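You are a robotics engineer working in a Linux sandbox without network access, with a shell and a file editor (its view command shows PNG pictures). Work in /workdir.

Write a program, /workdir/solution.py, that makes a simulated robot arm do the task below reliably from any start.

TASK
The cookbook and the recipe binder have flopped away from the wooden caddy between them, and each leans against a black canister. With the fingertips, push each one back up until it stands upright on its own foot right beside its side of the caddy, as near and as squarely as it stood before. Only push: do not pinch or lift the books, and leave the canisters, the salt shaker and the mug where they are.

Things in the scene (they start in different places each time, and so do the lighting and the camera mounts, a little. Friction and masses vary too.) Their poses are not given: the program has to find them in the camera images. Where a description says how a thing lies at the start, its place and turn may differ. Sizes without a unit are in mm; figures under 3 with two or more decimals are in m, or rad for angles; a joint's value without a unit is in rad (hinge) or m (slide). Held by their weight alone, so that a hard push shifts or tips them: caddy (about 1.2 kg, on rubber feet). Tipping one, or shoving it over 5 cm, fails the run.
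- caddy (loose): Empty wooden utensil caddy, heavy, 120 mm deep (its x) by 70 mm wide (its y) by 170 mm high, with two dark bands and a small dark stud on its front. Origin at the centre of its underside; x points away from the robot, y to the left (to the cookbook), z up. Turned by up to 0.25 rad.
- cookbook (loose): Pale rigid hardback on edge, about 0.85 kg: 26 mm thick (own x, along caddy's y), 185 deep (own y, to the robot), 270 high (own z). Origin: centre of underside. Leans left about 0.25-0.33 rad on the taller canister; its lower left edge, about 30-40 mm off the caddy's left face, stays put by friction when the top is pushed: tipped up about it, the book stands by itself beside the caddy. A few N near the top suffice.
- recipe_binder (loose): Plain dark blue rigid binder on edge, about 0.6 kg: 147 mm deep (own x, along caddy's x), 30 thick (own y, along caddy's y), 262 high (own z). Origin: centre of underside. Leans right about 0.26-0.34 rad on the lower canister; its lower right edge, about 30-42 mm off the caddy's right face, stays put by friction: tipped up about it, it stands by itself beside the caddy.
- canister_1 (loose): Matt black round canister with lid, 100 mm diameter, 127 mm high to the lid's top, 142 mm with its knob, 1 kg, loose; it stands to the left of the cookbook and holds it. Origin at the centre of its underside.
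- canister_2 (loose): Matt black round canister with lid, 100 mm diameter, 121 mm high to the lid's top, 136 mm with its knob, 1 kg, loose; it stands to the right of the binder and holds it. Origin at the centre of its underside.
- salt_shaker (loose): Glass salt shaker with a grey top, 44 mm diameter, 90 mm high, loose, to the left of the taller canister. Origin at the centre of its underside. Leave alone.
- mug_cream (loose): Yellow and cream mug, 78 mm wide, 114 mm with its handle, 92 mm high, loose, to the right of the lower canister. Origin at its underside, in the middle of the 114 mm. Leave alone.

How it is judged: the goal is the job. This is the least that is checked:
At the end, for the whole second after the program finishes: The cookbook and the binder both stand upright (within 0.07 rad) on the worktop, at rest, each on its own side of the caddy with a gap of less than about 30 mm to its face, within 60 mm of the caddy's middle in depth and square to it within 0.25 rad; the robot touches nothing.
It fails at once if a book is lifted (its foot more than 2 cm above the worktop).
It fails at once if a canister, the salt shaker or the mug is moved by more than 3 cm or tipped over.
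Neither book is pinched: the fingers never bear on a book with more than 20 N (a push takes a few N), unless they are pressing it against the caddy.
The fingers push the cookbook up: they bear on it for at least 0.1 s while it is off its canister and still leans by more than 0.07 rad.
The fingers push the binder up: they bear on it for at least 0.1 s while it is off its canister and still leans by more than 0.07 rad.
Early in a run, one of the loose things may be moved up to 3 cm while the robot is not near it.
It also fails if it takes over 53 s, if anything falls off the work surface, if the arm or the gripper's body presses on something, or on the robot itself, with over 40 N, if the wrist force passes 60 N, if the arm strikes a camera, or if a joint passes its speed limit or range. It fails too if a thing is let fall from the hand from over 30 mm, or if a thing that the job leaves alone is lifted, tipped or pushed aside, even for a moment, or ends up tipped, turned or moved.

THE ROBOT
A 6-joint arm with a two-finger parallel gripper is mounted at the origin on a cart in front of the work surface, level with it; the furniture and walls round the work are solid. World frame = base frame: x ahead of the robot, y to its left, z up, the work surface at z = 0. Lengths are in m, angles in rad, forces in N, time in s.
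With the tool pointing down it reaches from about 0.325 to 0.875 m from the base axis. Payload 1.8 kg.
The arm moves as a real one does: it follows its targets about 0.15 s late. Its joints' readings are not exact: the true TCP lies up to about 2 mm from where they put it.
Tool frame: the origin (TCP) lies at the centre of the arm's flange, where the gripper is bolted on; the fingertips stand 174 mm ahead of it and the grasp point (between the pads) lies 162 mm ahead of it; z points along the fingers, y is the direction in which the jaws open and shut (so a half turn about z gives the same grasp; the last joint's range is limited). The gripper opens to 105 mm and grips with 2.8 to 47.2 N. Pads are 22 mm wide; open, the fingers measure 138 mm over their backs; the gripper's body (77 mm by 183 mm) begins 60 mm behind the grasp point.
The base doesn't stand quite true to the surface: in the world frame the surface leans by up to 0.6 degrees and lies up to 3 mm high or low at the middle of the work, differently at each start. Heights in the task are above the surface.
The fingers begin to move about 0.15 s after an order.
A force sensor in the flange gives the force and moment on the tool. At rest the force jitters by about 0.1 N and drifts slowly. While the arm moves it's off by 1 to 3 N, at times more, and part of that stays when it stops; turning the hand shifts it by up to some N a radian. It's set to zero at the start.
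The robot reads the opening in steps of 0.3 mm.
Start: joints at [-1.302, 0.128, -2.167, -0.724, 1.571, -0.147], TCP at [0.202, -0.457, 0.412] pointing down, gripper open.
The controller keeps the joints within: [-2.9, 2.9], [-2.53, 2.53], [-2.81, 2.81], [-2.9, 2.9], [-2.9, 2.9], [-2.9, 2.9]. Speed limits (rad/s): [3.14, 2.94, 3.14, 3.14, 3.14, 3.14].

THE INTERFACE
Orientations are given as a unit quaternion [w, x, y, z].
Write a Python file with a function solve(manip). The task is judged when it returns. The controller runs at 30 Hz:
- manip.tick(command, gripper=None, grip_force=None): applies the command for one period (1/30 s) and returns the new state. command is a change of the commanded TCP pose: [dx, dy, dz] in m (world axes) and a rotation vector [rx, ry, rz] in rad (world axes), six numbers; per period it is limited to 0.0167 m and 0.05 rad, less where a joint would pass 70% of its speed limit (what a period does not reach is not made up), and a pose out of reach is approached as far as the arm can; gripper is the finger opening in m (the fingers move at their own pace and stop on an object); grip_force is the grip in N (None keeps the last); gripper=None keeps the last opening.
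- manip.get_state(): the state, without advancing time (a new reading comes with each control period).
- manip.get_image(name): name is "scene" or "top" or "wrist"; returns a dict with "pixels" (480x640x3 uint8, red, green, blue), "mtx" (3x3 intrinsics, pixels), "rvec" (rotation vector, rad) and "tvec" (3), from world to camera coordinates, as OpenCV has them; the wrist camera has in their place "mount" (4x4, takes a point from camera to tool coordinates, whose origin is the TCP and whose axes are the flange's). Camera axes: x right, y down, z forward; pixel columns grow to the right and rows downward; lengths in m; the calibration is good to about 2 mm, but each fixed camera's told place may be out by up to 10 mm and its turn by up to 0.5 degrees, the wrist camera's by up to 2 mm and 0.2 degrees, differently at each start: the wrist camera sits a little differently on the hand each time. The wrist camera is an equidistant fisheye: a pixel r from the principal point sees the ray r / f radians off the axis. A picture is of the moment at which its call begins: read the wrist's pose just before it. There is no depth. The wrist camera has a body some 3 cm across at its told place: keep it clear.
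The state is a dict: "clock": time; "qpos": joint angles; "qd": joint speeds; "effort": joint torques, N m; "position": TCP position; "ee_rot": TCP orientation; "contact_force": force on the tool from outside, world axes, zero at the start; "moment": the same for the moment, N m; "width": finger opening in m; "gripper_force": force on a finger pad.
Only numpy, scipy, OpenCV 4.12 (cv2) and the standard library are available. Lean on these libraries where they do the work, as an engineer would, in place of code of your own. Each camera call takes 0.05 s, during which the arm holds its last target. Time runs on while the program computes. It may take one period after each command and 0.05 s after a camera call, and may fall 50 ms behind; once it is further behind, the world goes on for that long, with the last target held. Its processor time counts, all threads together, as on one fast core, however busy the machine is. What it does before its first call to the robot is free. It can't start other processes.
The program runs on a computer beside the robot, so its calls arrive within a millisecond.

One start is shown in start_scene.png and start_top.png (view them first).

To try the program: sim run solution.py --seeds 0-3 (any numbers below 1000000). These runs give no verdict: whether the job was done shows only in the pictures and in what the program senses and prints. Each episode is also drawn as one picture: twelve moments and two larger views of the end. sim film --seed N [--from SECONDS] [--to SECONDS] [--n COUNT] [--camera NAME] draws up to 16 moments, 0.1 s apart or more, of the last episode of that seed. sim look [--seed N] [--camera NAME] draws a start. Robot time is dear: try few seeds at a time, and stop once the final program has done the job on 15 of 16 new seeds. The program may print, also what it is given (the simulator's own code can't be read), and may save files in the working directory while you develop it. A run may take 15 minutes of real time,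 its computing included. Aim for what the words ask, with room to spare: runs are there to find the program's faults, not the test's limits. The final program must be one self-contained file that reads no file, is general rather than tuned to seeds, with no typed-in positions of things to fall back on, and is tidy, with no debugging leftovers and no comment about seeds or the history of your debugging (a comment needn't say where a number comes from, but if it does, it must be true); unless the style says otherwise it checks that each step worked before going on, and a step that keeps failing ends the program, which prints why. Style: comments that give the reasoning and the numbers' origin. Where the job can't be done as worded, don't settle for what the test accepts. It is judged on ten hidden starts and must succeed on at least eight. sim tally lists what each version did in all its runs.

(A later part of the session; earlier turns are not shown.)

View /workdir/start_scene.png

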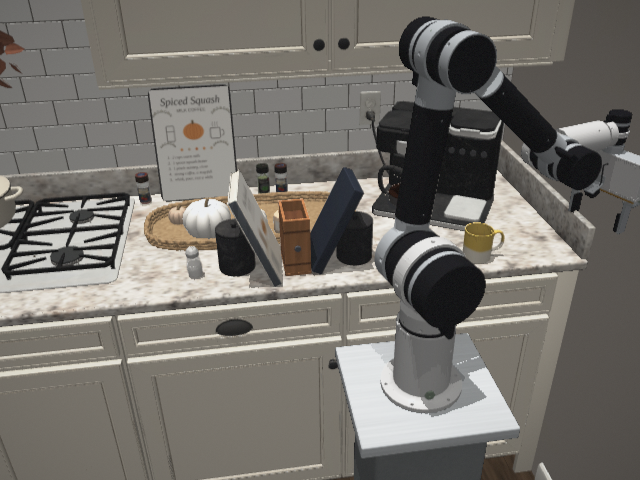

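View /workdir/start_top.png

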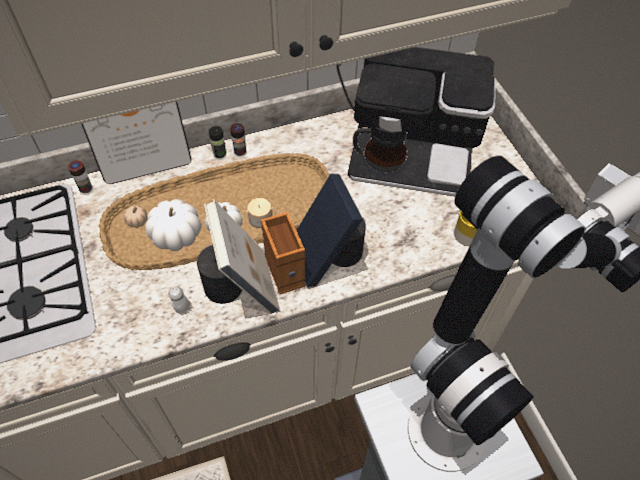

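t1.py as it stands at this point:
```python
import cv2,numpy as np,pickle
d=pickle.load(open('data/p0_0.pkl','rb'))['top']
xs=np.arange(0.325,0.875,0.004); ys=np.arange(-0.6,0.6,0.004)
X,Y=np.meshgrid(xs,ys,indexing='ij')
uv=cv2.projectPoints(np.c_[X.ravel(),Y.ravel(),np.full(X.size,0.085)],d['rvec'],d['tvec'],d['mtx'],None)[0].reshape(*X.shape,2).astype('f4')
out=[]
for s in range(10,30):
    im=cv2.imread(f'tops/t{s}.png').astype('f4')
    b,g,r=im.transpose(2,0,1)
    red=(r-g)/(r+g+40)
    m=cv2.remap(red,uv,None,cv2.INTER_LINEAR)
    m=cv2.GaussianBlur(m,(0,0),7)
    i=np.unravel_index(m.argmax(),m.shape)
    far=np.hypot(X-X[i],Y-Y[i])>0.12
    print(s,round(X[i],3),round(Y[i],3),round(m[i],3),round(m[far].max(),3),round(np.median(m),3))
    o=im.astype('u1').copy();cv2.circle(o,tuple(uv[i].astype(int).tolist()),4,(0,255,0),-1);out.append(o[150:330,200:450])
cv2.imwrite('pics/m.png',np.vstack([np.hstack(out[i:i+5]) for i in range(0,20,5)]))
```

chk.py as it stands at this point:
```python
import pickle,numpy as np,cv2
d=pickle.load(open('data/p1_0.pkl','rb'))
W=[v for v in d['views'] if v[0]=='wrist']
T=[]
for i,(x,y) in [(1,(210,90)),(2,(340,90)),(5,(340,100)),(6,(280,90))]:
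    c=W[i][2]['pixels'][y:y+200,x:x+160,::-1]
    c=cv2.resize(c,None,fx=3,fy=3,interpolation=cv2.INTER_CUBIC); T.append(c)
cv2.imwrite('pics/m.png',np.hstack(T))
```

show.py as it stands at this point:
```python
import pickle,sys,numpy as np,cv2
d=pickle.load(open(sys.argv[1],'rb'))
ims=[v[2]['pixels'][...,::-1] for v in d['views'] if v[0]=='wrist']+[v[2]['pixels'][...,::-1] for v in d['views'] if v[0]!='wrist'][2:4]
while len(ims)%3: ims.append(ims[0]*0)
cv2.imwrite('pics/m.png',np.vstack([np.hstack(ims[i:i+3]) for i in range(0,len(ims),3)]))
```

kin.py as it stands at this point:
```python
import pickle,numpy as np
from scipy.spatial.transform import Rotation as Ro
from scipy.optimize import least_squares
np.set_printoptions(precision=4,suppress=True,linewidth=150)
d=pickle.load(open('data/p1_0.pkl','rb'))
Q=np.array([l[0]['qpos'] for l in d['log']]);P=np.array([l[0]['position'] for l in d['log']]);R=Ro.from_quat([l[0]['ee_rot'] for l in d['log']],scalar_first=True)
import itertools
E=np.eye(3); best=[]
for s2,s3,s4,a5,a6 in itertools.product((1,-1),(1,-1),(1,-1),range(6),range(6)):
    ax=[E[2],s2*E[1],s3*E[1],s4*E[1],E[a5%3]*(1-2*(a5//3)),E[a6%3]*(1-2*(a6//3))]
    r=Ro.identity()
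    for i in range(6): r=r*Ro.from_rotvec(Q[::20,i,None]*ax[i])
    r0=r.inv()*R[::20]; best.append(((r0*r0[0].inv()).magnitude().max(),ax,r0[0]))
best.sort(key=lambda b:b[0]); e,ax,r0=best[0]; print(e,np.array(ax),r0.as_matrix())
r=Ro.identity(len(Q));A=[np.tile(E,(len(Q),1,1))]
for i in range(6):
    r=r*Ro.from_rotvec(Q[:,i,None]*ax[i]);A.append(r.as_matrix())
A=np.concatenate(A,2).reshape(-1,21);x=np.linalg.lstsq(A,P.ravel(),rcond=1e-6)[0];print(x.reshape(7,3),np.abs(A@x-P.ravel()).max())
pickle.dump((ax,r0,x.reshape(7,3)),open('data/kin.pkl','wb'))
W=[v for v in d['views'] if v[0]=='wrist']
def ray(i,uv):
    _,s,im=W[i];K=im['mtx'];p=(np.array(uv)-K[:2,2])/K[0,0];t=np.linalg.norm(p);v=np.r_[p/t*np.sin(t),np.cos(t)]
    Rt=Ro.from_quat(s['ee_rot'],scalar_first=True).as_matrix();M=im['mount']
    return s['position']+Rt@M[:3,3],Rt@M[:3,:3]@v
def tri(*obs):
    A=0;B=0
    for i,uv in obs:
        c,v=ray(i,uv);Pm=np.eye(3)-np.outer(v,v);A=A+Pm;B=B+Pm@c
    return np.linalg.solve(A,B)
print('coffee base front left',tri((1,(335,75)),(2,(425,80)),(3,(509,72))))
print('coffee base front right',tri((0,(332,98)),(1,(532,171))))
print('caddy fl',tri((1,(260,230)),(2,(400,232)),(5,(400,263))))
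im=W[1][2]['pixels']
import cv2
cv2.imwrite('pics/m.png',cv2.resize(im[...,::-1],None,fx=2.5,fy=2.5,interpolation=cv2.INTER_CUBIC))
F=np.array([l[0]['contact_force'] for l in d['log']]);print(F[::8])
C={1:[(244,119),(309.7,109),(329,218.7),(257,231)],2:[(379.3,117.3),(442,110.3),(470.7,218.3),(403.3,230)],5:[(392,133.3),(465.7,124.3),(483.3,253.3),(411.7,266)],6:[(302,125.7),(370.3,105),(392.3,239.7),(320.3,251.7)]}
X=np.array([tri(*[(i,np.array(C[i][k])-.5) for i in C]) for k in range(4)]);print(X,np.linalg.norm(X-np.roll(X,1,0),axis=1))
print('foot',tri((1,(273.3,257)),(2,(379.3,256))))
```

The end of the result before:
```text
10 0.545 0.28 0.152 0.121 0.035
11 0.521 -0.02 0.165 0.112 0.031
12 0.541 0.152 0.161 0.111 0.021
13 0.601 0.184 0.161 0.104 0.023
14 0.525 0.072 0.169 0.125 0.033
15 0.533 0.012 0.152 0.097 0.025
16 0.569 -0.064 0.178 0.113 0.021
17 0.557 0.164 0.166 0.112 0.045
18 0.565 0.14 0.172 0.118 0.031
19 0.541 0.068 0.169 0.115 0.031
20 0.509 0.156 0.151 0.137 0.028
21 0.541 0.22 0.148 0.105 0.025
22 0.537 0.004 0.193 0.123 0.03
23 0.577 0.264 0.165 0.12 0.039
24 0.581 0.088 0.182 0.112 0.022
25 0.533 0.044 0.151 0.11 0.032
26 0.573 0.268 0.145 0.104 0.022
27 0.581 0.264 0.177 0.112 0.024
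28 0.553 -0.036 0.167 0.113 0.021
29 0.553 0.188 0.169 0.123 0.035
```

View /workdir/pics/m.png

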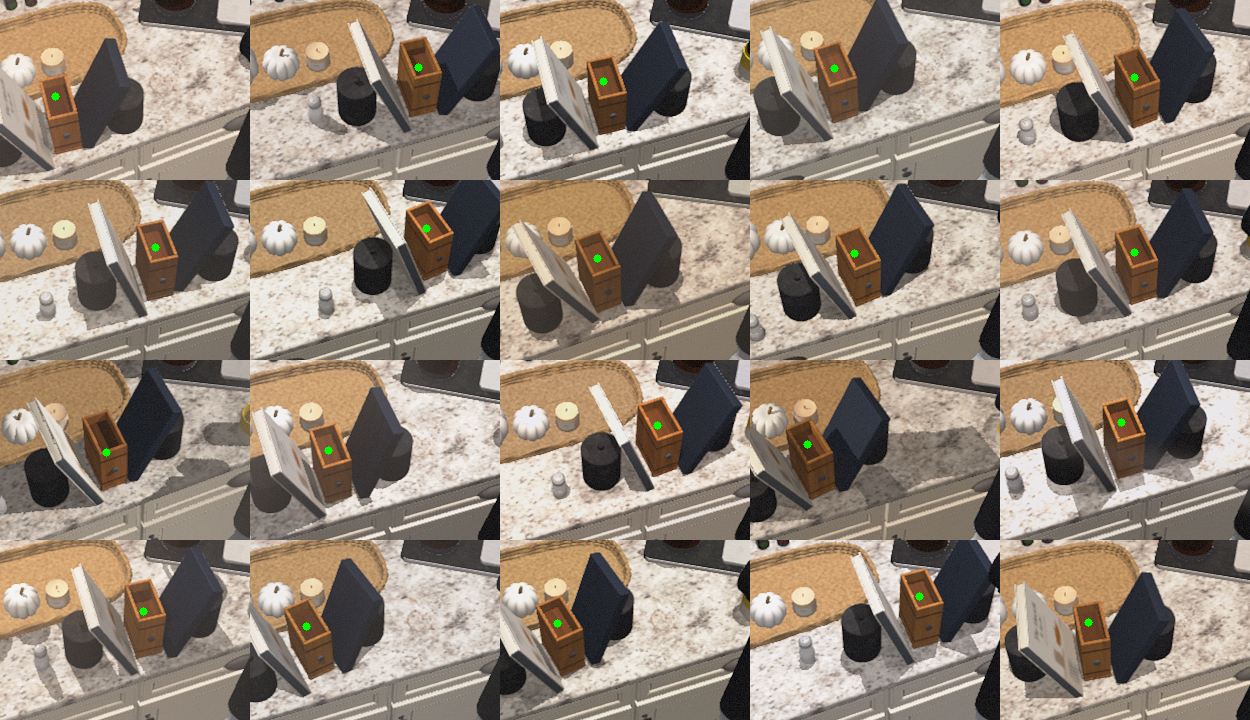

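```bash
cd /workdir; cat > percep.py <<'E'
import itertools
from dataclasses import dataclass

import cv2
import numpy as np
from scipy.optimize import least_squares
from scipy.spatial.transform import Rotation

UP = np.array([0.0, 0.0, 1.0])


@dataclass(frozen=True)
class Thing:
    name: str
    size: tuple
    side: int


CADDY = Thing("caddy", (0.120, 0.070, 0.170), 0)
COOKBOOK = Thing("cookbook", (0.185, 0.026, 0.270), +1)
BINDER = Thing("binder", (0.147, 0.030, 0.262), -1)
BOOKS = (BINDER, COOKBOOK)
X, Y, Z, YAW, LEAN = range(5)


def axes_of(thing, pose):
    pose = np.asarray(pose)
    turn = np.stack([pose[..., YAW], -thing.side * pose[..., LEAN]], -1)
    return Rotation.from_euler("ZX", turn).as_matrix()


def centre_of(thing):
    return np.array([0.0, -thing.side * thing.size[1] / 2, thing.size[2] / 2])


def to_world(thing, pose, points):
    return points @ np.swapaxes(axes_of(thing, pose), -1, -2) + pose[..., None, :3]


def solid_of(thing, pose):
    axes = axes_of(thing, pose)
    return pose[:3] + axes @ centre_of(thing), axes, np.array(thing.size) / 2


def edge_samples(thing, spacing):
    half = np.array(thing.size) / 2
    rows = []
    for along in range(3):
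        a, b = np.delete(np.eye(3), along, 0)
        count = max(1, round(thing.size[along] / spacing))
        steps = (2 * (np.arange(count) + 0.5) / count - 1)
        for sa, sb, step in itertools.product((-1, 1), (-1, 1), steps):
            tangent = np.eye(3)[along]
            rows.append((centre_of(thing) + half * (sa * a + sb * b + step * tangent), tangent, sa * a, sb * b))
    return np.swapaxes(rows, 0, 1)


def hidden_by(solid, eye, points):
    centre, axes, half = solid
    start = (eye - centre) @ axes
    ray = (points - eye) @ axes + 1e-12
    t = (np.array([-half, half])[:, None] - start) / ray
    enter, leave = t.min(0).max(-1), t.max(0).min(-1)
    return (enter < leave) & (enter < 1) & (leave > 0)


class View:
    def __init__(self, image, state=None):
        self.pixels = image["pixels"]
        self.tone = np.sqrt(self.pixels.astype(np.float32) + 8)
        self.focal, self.principal = image["mtx"][0, 0], image["mtx"][:2, 2]
        self.fisheye = "mount" in image
        self.hand = []
        if self.fisheye:
            tool = Rotation.from_quat(state["ee_rot"], scalar_first=True).as_matrix()
            self.axes = tool @ image["mount"][:3, :3]
            self.eye = state["position"] + tool @ image["mount"][:3, 3]
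            for z, half in ((0.138, (0.015, 0.020, 0.039)), (0.051, (0.042, 0.095, 0.056))):
                self.hand.append((state["position"] + z * tool[:, 2], tool, np.array(half)))
        else:
            self.axes = cv2.Rodrigues(image["rvec"])[0].T
            self.eye = -self.axes @ image["tvec"]

    def project(self, points):
        p = (points - self.eye) @ self.axes
        if self.fisheye:
            r = np.hypot(p[..., 0], p[..., 1]) + 1e-9
            scale = np.arctan2(r, p[..., 2]) / r
        else:
            scale = 1 / p[..., 2]
        return self.principal + p[..., :2] * (self.focal * scale)[..., None]

    def visible(self, thing, pose, samples, others):
        points, _, face_a, face_b = samples
        to_eye = (self.eye - pose[:3]) @ axes_of(thing, pose) - points
        world = to_world(thing, pose, points)
        uv = self.project(world)
        seen = ((to_eye * face_a).sum(1) > 0) | ((to_eye * face_b).sum(1) > 0)
        seen &= ((uv > 6) & (uv < np.array(self.pixels.shape[1::-1]) - 6)).all(1)
        for solid in self.hand + others:
            seen &= ~hidden_by(solid, self.eye, world)
        return seen

    def edge_normals(self, thing, pose, points, tangents):
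        uv = self.project(to_world(thing, pose, points))
        along = self.project(to_world(thing, pose, points + 0.001 * tangents)) - uv
        along /= np.linalg.norm(along, axis=-1, keepdims=True)
        return uv, along, along[..., ::-1] * (-1, 1)

    def edge_profiles(self, uv, along, normal, reach):
        """Colour step across each edge sample at shifts of -reach..reach px."""
        across = np.arange(-reach - 1, reach + 2)[:, None, None] * normal[:, None, None]
        grid = uv[:, None, None] + across + np.arange(-4, 5, 2)[:, None] * along[:, None, None]
        strip = cv2.remap(self.tone, grid.reshape(len(uv), -1, 2).astype(np.float32), None,
                          cv2.INTER_LINEAR, borderMode=cv2.BORDER_REPLICATE)
        strip = strip.reshape(*grid.shape[:3], 3).mean(2)
        return np.linalg.norm(strip[:, 2:] - strip[:, :-2], axis=-1)


def spot_caddy(top):
    cell = 0.004
    x, y = np.meshgrid(np.arange(0.25, 0.95, cell), np.arange(-0.7, 0.7, cell), indexing="ij")
    uv = top.project(np.dstack([x, y, np.full_like(x, CADDY.size[2] / 2)]))
    rgb = cv2.remap(top.pixels, uv.astype(np.float32), None, cv2.INTER_LINEAR).astype(np.float32)
    red = (rgb[..., 0] - rgb[..., 1]) / (rgb[..., 0] + rgb[..., 1] + 40)
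    score = 2 * cv2.blur(red, (17, 41)) - cv2.blur(red, (45, 41))
    best = np.unravel_index(score.argmax(), score.shape)
    spot_caddy.m = score[best], score[np.hypot(x - x[best], y - y[best]) > .12].max()
    return np.array([x[best], y[best], 0.0, 0.0, 0.0])


def edge_score(thing, poses, views, others):
    """Coarse: mean saturated edge strength under each candidate pose."""
    samples = edge_samples(thing, 0.03)
    typical = np.median(poses, 0)
    total = np.zeros(len(poses))
    for view in views:
        seen = view.visible(thing, typical, samples, others)
        points, tangents = samples[:2, seen]
        normal = view.edge_normals(thing, typical, points, tangents)[2]
        uv = view.project(to_world(thing, poses, points)).astype(np.float32)
        step = (2.5 * normal).astype(np.float32)
        blurred = cv2.GaussianBlur(view.tone, (0, 0), 2.0)
        a, b = (cv2.remap(blurred, uv + s, None, cv2.INTER_LINEAR, borderMode=cv2.BORDER_REPLICATE) for s in (step, -step))
        contrast = np.linalg.norm(a - b, axis=-1)
        total += (contrast / (contrast + 2.0)).mean(1)
    return total / len(views)


def match_edges(thing, pose, view, others, reach):
    samples = edge_samples(thing, 0.008)
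    points, tangents = samples[:2, view.visible(thing, pose, samples, others)]
    uv, along, normal = view.edge_normals(thing, pose, points, tangents)
    step = view.edge_profiles(uv, along, normal, reach + 1)
    left, mid, right = step[:, :-2], step[:, 1:-1], step[:, 2:]
    shifts = np.arange(-reach, reach + 1)
    merit = (mid >= left) * (mid > right) * mid * np.exp(-(shifts / reach) ** 2)
    pick = np.arange(len(uv)), merit.argmax(1)
    left, mid, right = left[pick], mid[pick], right[pick]
    found = (merit[pick] > 0) * mid / (mid + 1.5)
    shift = shifts[pick[1]] + np.clip(0.5 * (right - left) / (2 * mid - left - right + 1e-6), -0.5, 0.5)
    return points, uv + shift[:, None] * normal, normal, found, shift


def support(thing, pose, views, others):
    m = [match_edges(thing, pose, view, others, 3) for view in views]
    return np.concatenate([k[3] * np.exp(-(k[4] / 2.0) ** 2 / 2) for k in m]).mean()


def refine(thing, pose, views, others):
    for reach in (7, 4, 3):
        matches = [match_edges(thing, pose, view, others, reach) for view in views]

        def residuals(p):
            out = [[p[Z] / 0.001, p[LEAN] * (thing is CADDY)]]
            for view, (points, target, normal, weight, _) in zip(views, matches):
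                out.append(weight * ((view.project(to_world(thing, p, points)) - target) * normal).sum(1))
            return np.concatenate(out)

        pose = least_squares(residuals, pose, loss="soft_l1", f_scale=0.5, x_scale=(1, 1, 1, 10, 5), max_nfev=6).x
    return pose


def locate(thing, candidates, views, others, tries=4):
    score = edge_score(thing, candidates, views, others)
    top = np.array([[-1, 0, 1], [1, 0, 1], [0, 0, 0]]) * np.array(thing.size) * (0.5, 0, 1)
    marks = to_world(thing, candidates, top)
    fits = []
    for _ in range(tries):
        best = score.argmax()
        pose = refine(thing, candidates[best], views, others)
        fits.append((support(thing, pose, views, others), pose))
        score[np.abs(marks - marks[best]).max((1, 2)) < 0.012] = 0
    locate.fits = fits
    return max(fits, key=lambda fit: fit[0])


def grid(*ranges):
    return np.stack(np.meshgrid(*ranges, indexing="ij"), -1).reshape(-1, len(ranges)).T


def span(half, step):
    n = round(half / step)
    return step * np.arange(-n, n + 1)


def caddy_candidates(guess, reach, turn):
    dx, dy, dyaw = grid(span(reach, 0.005), span(reach, 0.005), span(turn, 0.06))
    return guess + np.c_[dx, dy, 0 * dx, dyaw, 0 * dx]


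def book_candidates(book, caddy):
    depth, foot, head, dyaw = grid(span(0.036, 0.009), 0.035 + np.arange(0.026, 0.06, 0.008), np.arange(0.055, 0.19, 0.004), span(0.08, 0.04))
    lean = np.arcsin((head - foot) / book.size[2])
    place = to_world(CADDY, caddy, np.c_[depth, book.side * foot, 0 * foot])
    return np.c_[place, caddy[YAW] + dyaw, lean][lean > -0.03]
E
cat > t2.py <<'E'
import pickle,time,sys
from percep import *
np.set_printoptions(precision=4,suppress=True,linewidth=150)
def draw(v,things):
    o=cv2.resize(v.pixels[...,::-1],None,fx=1.5,fy=1.5,interpolation=cv2.INTER_CUBIC)
    for t,p in things.items():
        s=edge_samples(t,0.008);seen=v.visible(t,p,s,[solid_of(a,b) for a,b in things.items() if a is not t])
        for u in v.project(to_world(t,p,s[0][seen])): cv2.circle(o,tuple(np.round((u+.5)*1.5-.5).astype(int).tolist()),1,(0,255,0),-1)
    return o
if __name__=='__main__':
    d=pickle.load(open('data/p0_0.pkl','rb'))['top']
    for s in range(10,30):
        v=View(dict(d,pixels=cv2.imread(f'tops/t{s}.png')[...,::-1].copy()));t=time.process_time()
        g=spot_caddy(v);q,c=locate(CADDY,caddy_candidates(g,0.045,0.3),[v],[])
        print(s,g[:2],np.array(spot_caddy.m),c,np.array([f[0] for f in locate.fits]),round(time.process_time()-t,2))
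    d=pickle.load(open('data/p1_0.pkl','rb'))
    W=[View(v[2],v[1]) for v in d['views'] if v[0]=='wrist']
    top=View(d['views'][0][2]);q,c0=locate(CADDY,caddy_candidates(spot_caddy(top),0.045,0.3),[top],[]);print(c0)
    for ids in ((1,2),(5,6),(2,6)):
        V=[W[i] for i in ids];t=time.process_time()
        q,c=locate(CADDY,caddy_candidates(c0,0.045,0.18),V,[]);T={CADDY:c};print(ids,c,np.array([f[0] for f in locate.fits]))
        for b in BOOKS:
            q,T[b]=locate(b,book_candidates(b,c),V,[solid_of(CADDY,c)]);print(b.name,T[b],np.array([f[0] for f in locate.fits]),(T[b][:3]-c[:3])@axes_of(CADDY,c))
        print(time.process_time()-t)
    cv2.imwrite('pics/m.png',np.vstack([np.hstack([draw(W[i],T) for i in r]) for r in ((2,6),(1,4))]))
E
python3 t2.py
```

View /workdir/pics/m.png

```text
10 [0.526 0.28 ] [0.2321 0.1544] [ 0.489   0.2849 -0.     -0.0991 -0.    ] [0.6592 0.6379 0.6591 0.659 ] 0.09
11 [ 0.534 -0.032] [0.233  0.1638] [ 0.4942 -0.0067  0.0002 -0.0918  0.    ] [0.645  0.6449 0.6461 0.6449] 0.08
12 [0.538 0.144] [0.2424 0.1487] [ 0.4995  0.1611 -0.0001 -0.0889  0.    ] [0.606  0.6003 0.607  0.6009] 0.08
13 [0.602 0.18 ] [0.2252 0.1474] [0.5542 0.1946 0.     0.0061 0.    ] [0.6202 0.6188 0.6202 0.6202] 0.09
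14 [0.534 0.06 ] [0.2469 0.1665] [ 0.4942  0.0811  0.      0.0413 -0.    ] [0.688  0.6879 0.688  0.688 ] 0.08
15 [0.538 0.004] [0.2121 0.1345] [ 0.4963  0.0276  0.0002 -0.1051 -0.    ] [0.6414 0.5067 0.6414 0.6414] 0.08
16 [ 0.57  -0.072] [0.2577 0.1623] [ 0.5333 -0.0492 -0.0002  0.0911  0.    ] [0.6445 0.643  0.6452 0.6501] 0.08
17 [0.558 0.16 ] [0.2234 0.144 ] [ 0.5155  0.1759 -0.0001  0.0604  0.    ] [0.6175 0.6176 0.6176 0.4785] 0.08
18 [0.562 0.132] [0.2515 0.1578] [ 0.5238  0.1465 -0.0001  0.0675  0.    ] [0.6379 0.493  0.6379 0.6379] 0.08
19 [0.542 0.06 ] [0.2472 0.1601] [ 0.5026  0.0793 -0.0002 -0.0194 -0.    ] [0.6576 0.6575 0.6575 0.6576] 0.09
20 [0.494 0.164] [0.2328 0.1785] [ 0.5148  0.158  -0.      0.0433  0.    ] [0.6497 0.6498 0.4928 0.4819] 0.08
21 [0.542 0.212] [0.2035 0.1245] [ 0.4998  0.2312 -0.     -0.0587  0.    ] [0.5825 0.5742 0.584  0.5839] 0.09
22 [ 0.542 -0.008] [0.2743 0.1817] [ 0.503   0.0176 -0.      0.0156 -0.    ] [0.6557 0.654  0.6559 0.4794] 0.08
23 [0.558 0.256] [0.2442 0.1586] [0.531  0.2707 0.     0.1501 0.    ] [0.5761 0.5763 0.5747 0.4289] 0.09
24 [0.578 0.08 ] [0.2588 0.1411] [ 0.5309  0.1032 -0.0001 -0.0344 -0.    ] [0.6206 0.5517 0.6209 0.5194] 0.08
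25 [0.55  0.032] [0.2039 0.1419] [ 0.5117  0.0539 -0.     -0.0844 -0.    ] [0.603  0.6032 0.6031 0.6029] 0.09
26 [0.574 0.264] [0.2109 0.1379] [ 0.5322  0.2741  0.      0.1251 -0.    ] [0.6402 0.6402 0.549  0.6403] 0.09
27 [0.582 0.256] [0.2607 0.1656] [ 0.5381  0.2672 -0.0001  0.1543  0.    ] [0.6161 0.611  0.6172 0.4914] 0.08
28 [ 0.558 -0.048] [0.2442 0.1656] [ 0.5174 -0.0213  0.0001 -0.0608 -0.    ] [0.6906 0.6887 0.6891 0.688 ] 0.08
29 [0.534 0.188] [0.2466 0.1618] [ 0.496   0.2016 -0.     -0.1753 -0.    ] [0.6675 0.6675 0.6674 0.6034] 0.08
[ 0.5364 -0.0081 -0.0001  0.1615 -0.    ]
(1, 2) [ 0.5257 -0.0093 -0.0039  0.1624 -0.    ] [0.6872 0.6872 0.6874 0.4868]
binder [ 0.537  -0.0736 -0.0074  0.1592  0.3993] [0.6095 0.6184 0.4706 0.4801] [ 0.0008 -0.0652 -0.0035]
cookbook [ 0.5033  0.0585 -0.003   0.1657  0.3242] [0.6182 0.6601 0.5205 0.4306] [-0.0111  0.0706  0.0009]
0.5318013499999998
(5, 6) [ 0.5249 -0.0089 -0.0015  0.1721  0.    ] [0.6416 0.5004 0.6418 0.6102]
binder [ 0.5355 -0.0702 -0.0056  0.1613  0.4107] [0.694  0.6302 0.5248 0.6941] [ 0.     -0.0623 -0.0041]
cookbook [ 0.5033  0.0588 -0.0022  0.1656  0.3241] [0.619  0.5961 0.4753 0.6031] [-0.0097  0.0703 -0.0007]
0.5112165900000001
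(2, 6) [ 0.5247 -0.0086 -0.0016  0.1628  0.    ] [0.6312 0.5456 0.4657 0.4159]
binder [ 0.5354 -0.0703 -0.0054  0.1624  0.4105] [0.6431 0.5897 0.4975 0.5324] [ 0.0005 -0.0626 -0.0038]
cookbook [ 0.5033  0.0586 -0.0021  0.1666  0.3239] [0.6336 0.508  0.612  0.4851] [-0.0103  0.0698 -0.0005]
0.5213181179999999
```

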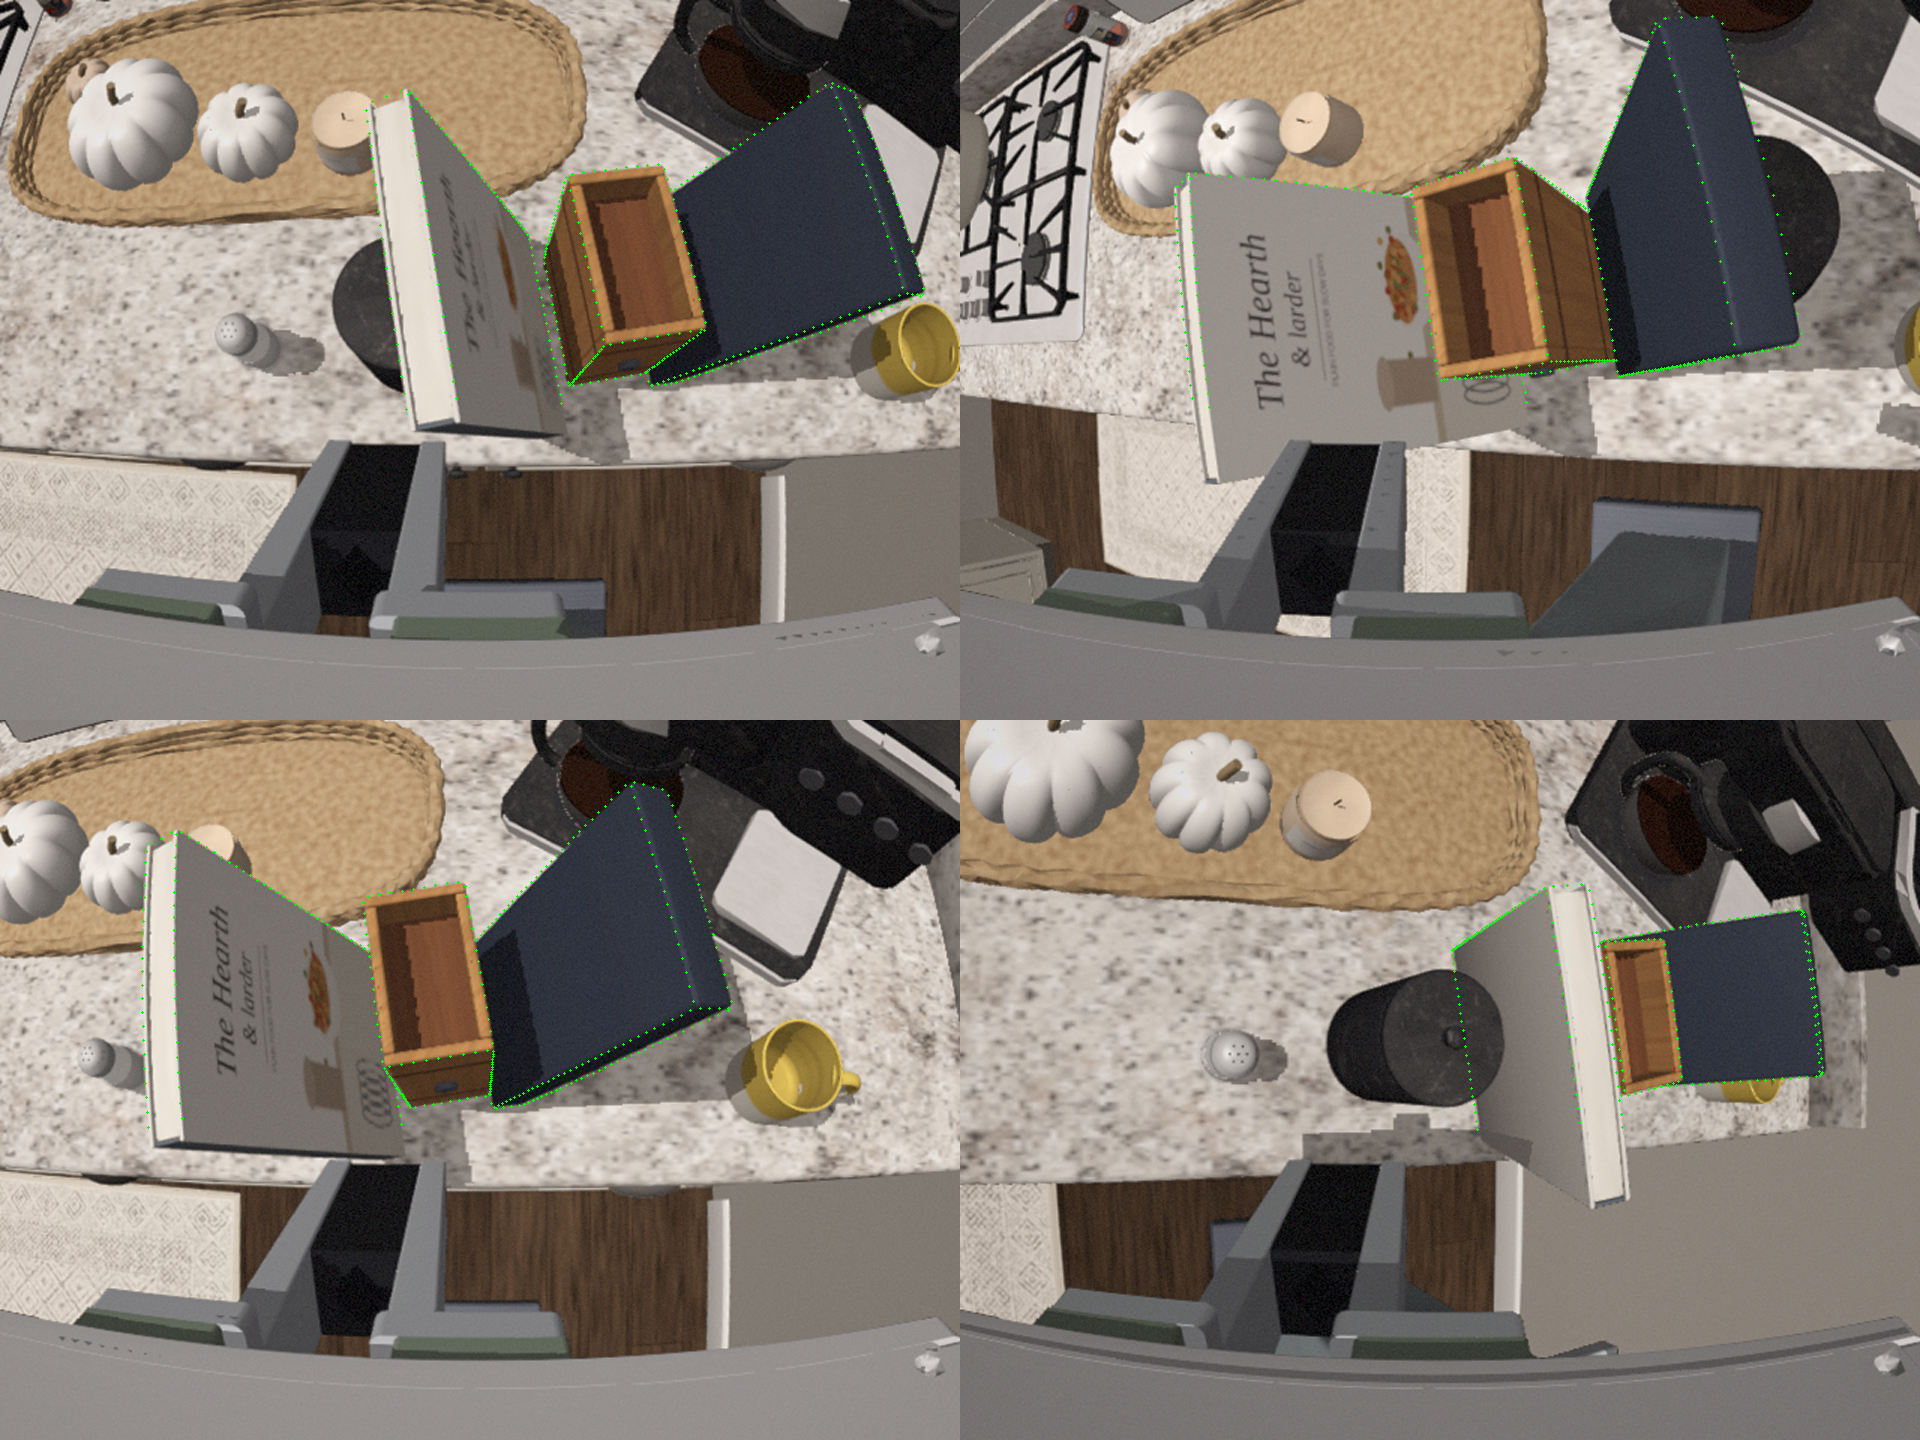

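```bash
cd /workdir; cat > t3.py <<'E'
import pickle,time,sys
from percep import *
d=pickle.load(open('data/p1_0.pkl','rb'))
W=[View(v[2],v[1]) for v in d['views'] if v[0]=='wrist']
p=np.array([ 0.5354,-0.0703,-0.0054,0.1624,0.4105])
out=[]
for i,(x,y) in ((0,(40,35)),(1,(290,30)),(2,(410,45)),(6,(390,0))):
    v=W[i];o=(255*(v.pixels[y:y+260,x:x+220,::-1]/255)**0.55).astype('u1');o=cv2.resize(o,None,fx=4,fy=4,interpolation=cv2.INTER_CUBIC)
    s=edge_samples(BINDER,0.008)
    for u in v.project(to_world(BINDER,p,s[0][v.visible(BINDER,p,s,[])])): cv2.circle(o,tuple(np.round((u-(x,y)+.5)*4-.5).astype(int).tolist()),2,(0,255,0),-1)
    out.append(o)
cv2.imwrite('pics/m.png',np.vstack([np.hstack(out[:2]),np.hstack(out[2:])]))
E
python3 t3.py
```

View /workdir/pics/m.png

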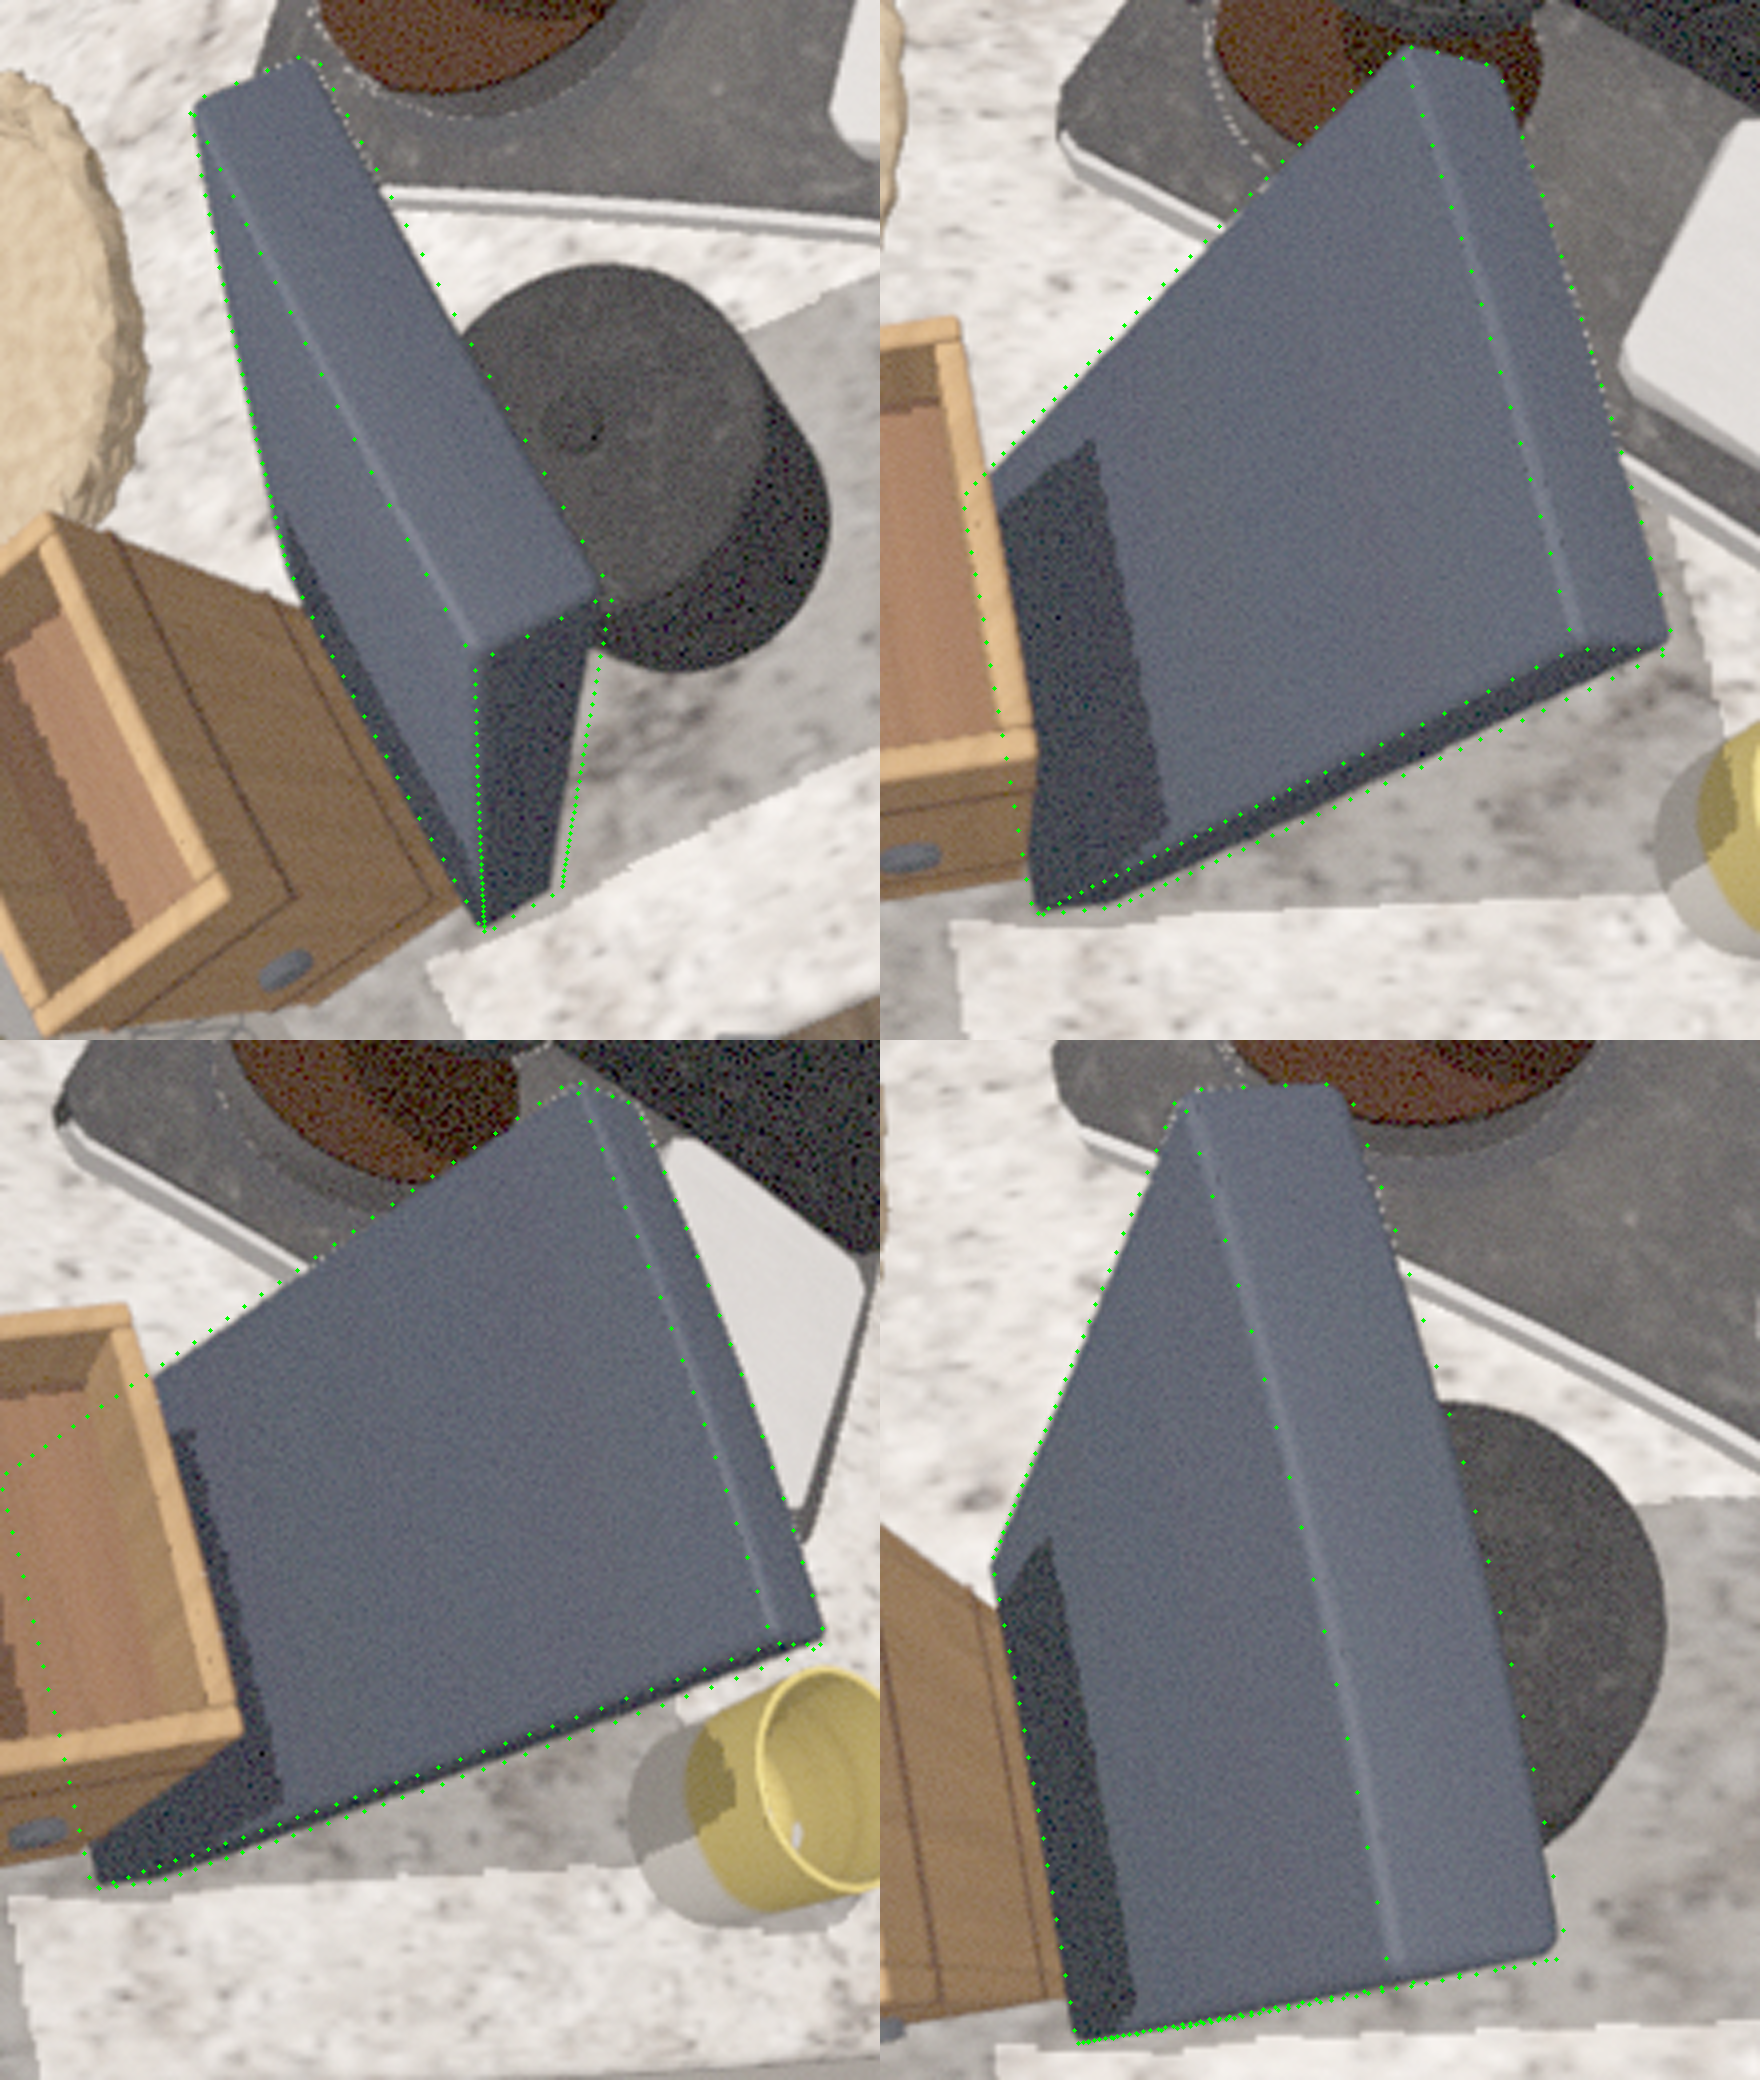

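```bash
cd /workdir; python3 - <<'E'
s=open('percep.py').read()
s=s.replace("    side: int\n","    side: int\n    blunt: float\n").replace("0.170), 0)","0.170), 0, 0.0005)").replace("+1)\n","+1, 0.0)\n").replace("0.262), -1)","0.262), -1, 0.0012)")
s=s.replace("    half = np.array(thing.size) / 2\n    rows","    half = np.array(thing.size) / 2 - thing.blunt\n    rows")
s=s.replace("((0.138, (0.015, 0.020, 0.039)), (0.051, (0.042, 0.095, 0.056)))","((0.138, (0.013, 0.018, 0.038)), (0.051, (0.028, 0.095, 0.056)))")
open('percep.py','w').write(s)
E
cat > t4.py <<'E'
from t2 import *
import dataclasses
d=pickle.load(open('data/p1_0.pkl','rb'))
W=[View(v[2],v[1]) for v in d['views'] if v[0]=='wrist']
c=refine(CADDY,np.array([0.525,-0.009,-0.002,0.163,0]),W,[]);print(c)
for b0,p in ((BINDER,[0.5354,-0.0703,-0.0054,0.1624,0.4105]),(COOKBOOK,[0.5033,0.0586,-0.0021,0.1666,0.3239])):
  for bl in (0,.0006,.0012,.0018,.0024):
    b=dataclasses.replace(b0,blunt=bl);o=[solid_of(CADDY,c)]
    q=refine(b,np.array(p),W,o);print(b.name,bl,q,support(b,q,W,o),(q[:3]-c[:3])@axes_of(CADDY,c))
d0=pickle.load(open('data/p0_0.pkl','rb'))['top']
tops=[View(d0)]+[View(dict(d0,pixels=cv2.imread(f'tops/t{s}.png')[...,::-1].copy())) for s in range(10,30)]
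for v in tops:
    q,c=locate(CADDY,caddy_candidates(spot_caddy(v),0.05,0.3),[v],[]);r=[]
    for b in BOOKS:
        q,p=locate(b,book_candidates(b,c),[v],[solid_of(CADDY,c)]);r+=[q,*((p[:3]-c[:3])@axes_of(CADDY,c))[:2],p[YAW]-c[YAW],p[LEAN]]
    print(np.round(r,3))
E
python3 t4.py
```

```text
[ 0.5247 -0.009  -0.0008  0.1659 -0.    ]
binder 0 [ 0.5356 -0.0706 -0.0048  0.159   0.4084] 0.5978767299375318 [ 0.0006 -0.0626 -0.0041]
binder 0.0006 [ 0.535  -0.0699 -0.003   0.1613  0.4117] 0.640738861975999 [ 0.0001 -0.0618 -0.0023]
binder 0.0012 [ 0.5344 -0.0695 -0.0008  0.1645  0.4151] 0.6623740836823546 [-0.0005 -0.0613 -0.0001]
binder 0.0018 [ 0.5334 -0.0692  0.0005  0.1718  0.4181] 0.6520570366583424 [-0.0014 -0.0608  0.0012]
binder 0.0024 [ 0.5324 -0.0688  0.0016  0.1788  0.4217] 0.6199127233851791 [-0.0023 -0.0603  0.0024]
cookbook 0 [ 0.5039  0.058  -0.0017  0.1694  0.3261] 0.6154050984929005 [-0.0095  0.0694 -0.0009]
cookbook 0.0006 [ 0.5038  0.0576 -0.0012  0.167   0.3273] 0.6351885501275991 [-0.0096  0.0691 -0.0004]
cookbook 0.0012 [ 0.5035  0.0567 -0.0011  0.1647  0.3296] 0.6234601560933831 [-0.0101  0.0682 -0.0003]
cookbook 0.0018 [ 0.503   0.0562 -0.0013  0.1626  0.3311] 0.5860392828603568 [-0.0107  0.0679 -0.0005]
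cookbook 0.0024 [ 0.5021  0.0561 -0.0009  0.1592  0.3289] 0.5470817679088044 [-0.0116  0.0679 -0.0001]
[ 0.554 -0.001 -0.06   0.012  0.433  0.716 -0.008  0.069  0.008  0.327]
[ 0.515  0.004 -0.062 -0.016  0.405  0.592 -0.01   0.063 -0.008  0.341]
[ 0.521 -0.008 -0.061 -0.021  0.452  0.672 -0.008  0.074  0.023  0.303]
[ 0.643 -0.002 -0.058 -0.018  0.505  0.652 -0.003  0.072 -0.018  0.296]
[ 0.504  0.016 -0.065  0.009  0.433  0.612 -0.01   0.071 -0.063  0.29 ]
[ 0.533 -0.011 -0.066  0.047  0.389  0.621  0.002  0.068 -0.038  0.298]
[ 0.482  0.016 -0.066 -0.023  0.426  0.68  -0.009  0.074 -0.01   0.266]
[ 0.481 -0.014 -0.05   0.075  0.566  0.663 -0.001  0.06  -0.039  0.304]
[ 0.511 -0.006 -0.063 -0.003  0.461  0.642  0.011  0.064  0.046  0.373]
[ 0.585  0.006 -0.06   0.008  0.455  0.637  0.007  0.073  0.011  0.291]
[ 0.544  0.    -0.064 -0.071  0.415  0.607  0.004  0.068  0.025  0.317]
[ 0.598  0.004 -0.061  0.002  0.458  0.649  0.     0.073  0.014  0.3  ]
[ 0.536 -0.004 -0.073  0.042  0.363  0.65  -0.003  0.067  0.016  0.304]
[ 0.576 -0.016 -0.057  0.02   0.464  0.699 -0.002  0.073  0.019  0.264]
[ 0.6   -0.009 -0.056 -0.01   0.524  0.64   0.01   0.063 -0.022  0.354]
[ 0.567  0.011 -0.066 -0.048  0.445  0.689  0.004  0.073 -0.032  0.262]
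[ 0.467 -0.013 -0.061  0.033  0.41   0.682 -0.014  0.065 -0.022  0.358]
[ 0.543 -0.014 -0.065  0.071  0.396  0.678 -0.002  0.073 -0.02   0.266]
[ 0.609  0.    -0.067 -0.005  0.369  0.627 -0.007  0.064 -0.05   0.325]
[ 0.415 -0.011 -0.056  0.128  0.441  0.657 -0.01   0.073  0.006  0.304]
[ 0.592 -0.015 -0.067  0.077  0.42   0.661 -0.01   0.059 -0.053  0.393]
```

```bash
cd /workdir; cat >> kin.py <<'E'
print('---')
for a,b in zip([(541,39),(566,55),(590,72),(613,89)],[(582,130),(592,141),(602,153),(610,165)]): print('button',tri((1,a),(4,b)))
im=W[1][2];K=im['mtx'];M=im['mount']
for uv in ((222,293),(297,295),(165,380),(296,392)):
    p=(np.array(uv)-K[:2,2])/K[0,0];t=np.linalg.norm(p);v=M[:3,:3]@np.r_[p/t*np.sin(t),np.cos(t)]
    print('tip',M[:3,3]+v*(0.174-M[2,3])/v[2], M[:3,3]+v*(0.011-M[0,3])/v[0])
E
python3 kin.py | sed -n '/---/,$p'
cat > clear.py <<'E'
from percep import *
import pickle
from scipy.spatial.transform import Rotation as Ro
np.set_printoptions(precision=3,suppress=True,linewidth=150)
ax,r0,L=pickle.load(open('data/kin.pkl','rb'))
def fk(q):
    r=Ro.identity();p=L[0].copy();ps=[]
    for i in range(6): r=r*Ro.from_rotvec(q[i]*ax[i]);p=p+r.apply(L[i+1]);ps.append(p)
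    return p,r*r0,ps
def ik(p,R):
    f=lambda q:np.r_[fk(q)[0]-p,.2*(fk(q)[1]*R.inv()).as_rotvec()]
    s=least_squares(f,[0,-.3,-2.3,-.8,1.57,0]);return s.x,s.cost
DOWN=Ro.from_euler('x',np.pi)
def hand(book,pose,pitch=.5,tilt=.3,h=.025):
    R=Ro.from_matrix(axes_of(book,pose))*Ro.from_euler('YX',[-pitch,-book.side*tilt])*DOWN
    tip=to_world(book,pose,np.array([[0,0,book.size[2]-h]]))[0]
    return tip-R.apply([0,book.side*.0145,.174]),R
body=np.array([[x,y,z] for x in(-.0385,.0385) for y in(-.0915,.0915) for z in(0,.102)]+[[.088,.024,.02]])
for cx,cy,yaw in ((.54,-.05,.2),(.49,-.05,-.2),(.55,.29,.2),(.48,.29,-.25),(.48,.05,0)):
    c=np.array([cx,cy,0,yaw,0]);print('caddy',c)
    for b,ln in ((BINDER,.63),(BINDER,0),(COOKBOOK,.45),(COOKBOOK,0)):
        pose=np.r_[to_world(CADDY,c,np.array([[0,b.side*.065,0]]))[0],yaw,ln]
        p,R=hand(b,pose);q,e=ik(p,R);B=p+R.apply(body)
        # distance in front of the coffee machine's base front line
        n=np.array([-.279,.165]);n/=np.linalg.norm(n)
        print(' ',b.name,ln,'q',q,round(e,6),'J4',fk(q)[2][3],'lowest',B[B[:,2].argmin()],'coffee',round(((B[:,:2]-(.573,-.345))@n).min(),3))
    for s in (-1,1):
        R=Ro.from_euler('ZXY',[yaw,-s*.25,-.45])*DOWN;p=to_world(CADDY,c,np.array([[-.225,s*.11+.02,.55]]))[0]
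        q,e=ik(p,R);print('  view',s,q,round(e,6),'J4',fk(q)[2][3])
E
python3 clear.py
```

```text
---
button [ 0.6544 -0.2802  0.2157]
button [ 0.6391 -0.3084  0.2176]
button [ 0.6208 -0.3337  0.2222]
button [ 0.6029 -0.3597  0.2246]
tip [ 0.0105 -0.0138  0.174 ] [ 0.011  -0.0134  0.1727]
tip [0.01   0.0154 0.174 ] [0.011  0.0155 0.1715]
tip [-0.0316 -0.0436  0.174 ] [ 0.011  -0.0161  0.1111]
tip [-0.0349  0.014   0.174 ] [0.011  0.0182 0.1084]
caddy [ 0.54 -0.05  0.    0.2   0.  ]
  binder 0.63 q [-0.805  0.659 -1.498  0.051  2.465 -1.225] 0.0 J4 [ 0.462 -0.375  0.35 ] lowest [ 0.551 -0.366  0.131] coffee -0.076
  binder 0 q [-0.558  0.336 -2.206 -1.125  2.129 -0.791] 0.0 J4 [ 0.388 -0.156  0.399] lowest [ 0.527 -0.244  0.251] coffee 0.041
  cookbook 0.45 q [ 0.405  0.712 -2.405 -2.019  0.78  -0.036] 0.0 J4 [0.298 0.207 0.3  ] lowest [0.432 0.222 0.18 ] coffee 0.298
  cookbook 0 q [-0.006  0.456 -2.47  -1.9    1.374 -0.184] 0.0 J4 [0.33  0.071 0.37 ] lowest [0.452 0.124 0.259] coffee 0.195
  view -1 [-0.743 -0.382 -2.182 -0.315  2.075 -0.863] 0.0 J4 [ 0.246 -0.127  0.578]
  view 1 [-0.129 -0.557 -2.521 -0.899  1.5   -0.404] 0.0 J4 [0.185 0.05  0.537]
caddy [ 0.49 -0.05  0.   -0.2   0.  ]
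  binder 0.63 q [-1.033  0.373 -2.189 -0.556  2.553 -0.974] 0.0 J4 [ 0.274 -0.316  0.332] lowest [ 0.377 -0.346  0.131] coffee 0.09
  binder 0 q [-0.617  0.294 -2.558 -1.623  2.044 -0.411] 0.0 J4 [ 0.288 -0.115  0.38 ] lowest [ 0.402 -0.224  0.251] coffee 0.145
  cookbook 0.45 q [ 0.415  0.473 -2.183 -1.102  0.677  0.566] 0.0 J4 [0.365 0.241 0.345] lowest [0.497 0.243 0.18 ] coffee 0.286
  cookbook 0 q [ 0.084  0.357 -2.448 -1.637  1.146  0.274] 0.0 J4 [0.33  0.101 0.383] lowest [0.477 0.144 0.259] coffee 0.235
  view -1 [-0.698 -0.764 -2.447 -0.418  1.986 -0.376] 0.0 J4 [ 0.157 -0.037  0.556]
  view 1 [ 0.212 -0.521 -2.407 -0.656  1.183  0.287] 0.0 J4 [0.185 0.115 0.553]
caddy [0.55 0.29 0.   0.2  0.  ]
  binder 0.63 q [-0.312  0.679 -2.205 -1.393  2.612 -0.373] 0.0 J4 [ 0.432 -0.063  0.281] lowest [ 0.561 -0.026  0.131] coffee 0.089
  binder 0 q [ 0.118  0.517 -2.243 -1.665  1.909 -0.076] 0.0 J4 [0.393 0.12  0.368] lowest [0.537 0.096 0.251] coffee 0.206
  cookbook 0.45 q [ 0.875  0.714 -1.595 -0.68   0.678  0.662] 0.0 J4 [0.326 0.505 0.353] lowest [0.442 0.562 0.18 ] coffee 0.463
  cookbook 0 q [ 0.643  0.542 -1.96  -1.262  1.089  0.438] 0.0 J4 [0.349 0.353 0.389] lowest [0.462 0.464 0.259] coffee 0.359
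  view -1 [ 0.207 -0.274 -2.368 -0.986  1.792  0.117] 0.0 J4 [0.242 0.126 0.541]
  view 1 [ 0.772 -0.047 -2.064 -0.72   1.134  0.453] 0.0 J4 [0.214 0.31  0.559]
caddy [ 0.48  0.29  0.   -0.25  0.  ]
  binder 0.63 q [-0.405  1.372 -2.747 -3.142  2.489  0.239] 0.0 J4 [ 0.216 -0.013  0.232] lowest [0.353 0.    0.131] coffee 0.289
  binder 0 q [ 0.277  0.495 -2.561 -2.061  1.596  0.457] 0.0 J4 [0.269 0.152 0.359] lowest [0.383 0.121 0.251] coffee 0.336
  cookbook 0.45 q [ 0.835  0.827 -1.057  0.19   0.796  1.253] 0.0 J4 [0.405 0.557 0.396] lowest [0.501 0.582 0.18 ] coffee 0.46
  cookbook 0 q [ 0.702  0.451 -1.853 -0.763  0.995  1.021] 0.0 J4 [0.344 0.387 0.419] lowest [0.476 0.485 0.259] coffee 0.417
  view -1 [ 0.638 -0.354 -2.419 -0.968  1.373  0.898] 0.0 J4 [0.147 0.2   0.54 ]
  view 1 [ 0.918  0.098 -1.704 -0.192  1.062  1.121] 0.0 J4 [0.217 0.404 0.591]
caddy [0.48 0.05 0.   0.   0.  ]
  binder 0.63 q [-0.846  0.351 -2.209 -0.537  2.548 -0.995] 0.0 J4 [ 0.322 -0.253  0.334] lowest [ 0.428 -0.262  0.131] coffee 0.084
  binder 0 q [-0.424  0.277 -2.589 -1.634  2.046 -0.418] 0.0 J4 [ 0.295 -0.053  0.381] lowest [ 0.428 -0.138  0.251] coffee 0.172
  cookbook 0.45 q [ 0.628  0.455 -2.201 -1.084  0.677  0.588] 0.0 J4 [0.301 0.309 0.347] lowest [0.428 0.338 0.18 ] coffee 0.375
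  cookbook 0 q [ 0.295  0.342 -2.474 -1.643  1.142  0.284] 0.0 J4 [0.293 0.165 0.383] lowest [0.428 0.238 0.259] coffee 0.296
  view -1 [-0.513 -0.808 -2.448 -0.369  1.991 -0.391] 0.0 J4 [ 0.152 -0.002  0.557]
  view 1 [ 0.431 -0.551 -2.413 -0.625  1.176  0.307] 0.0 J4 [0.149 0.149 0.553]
```

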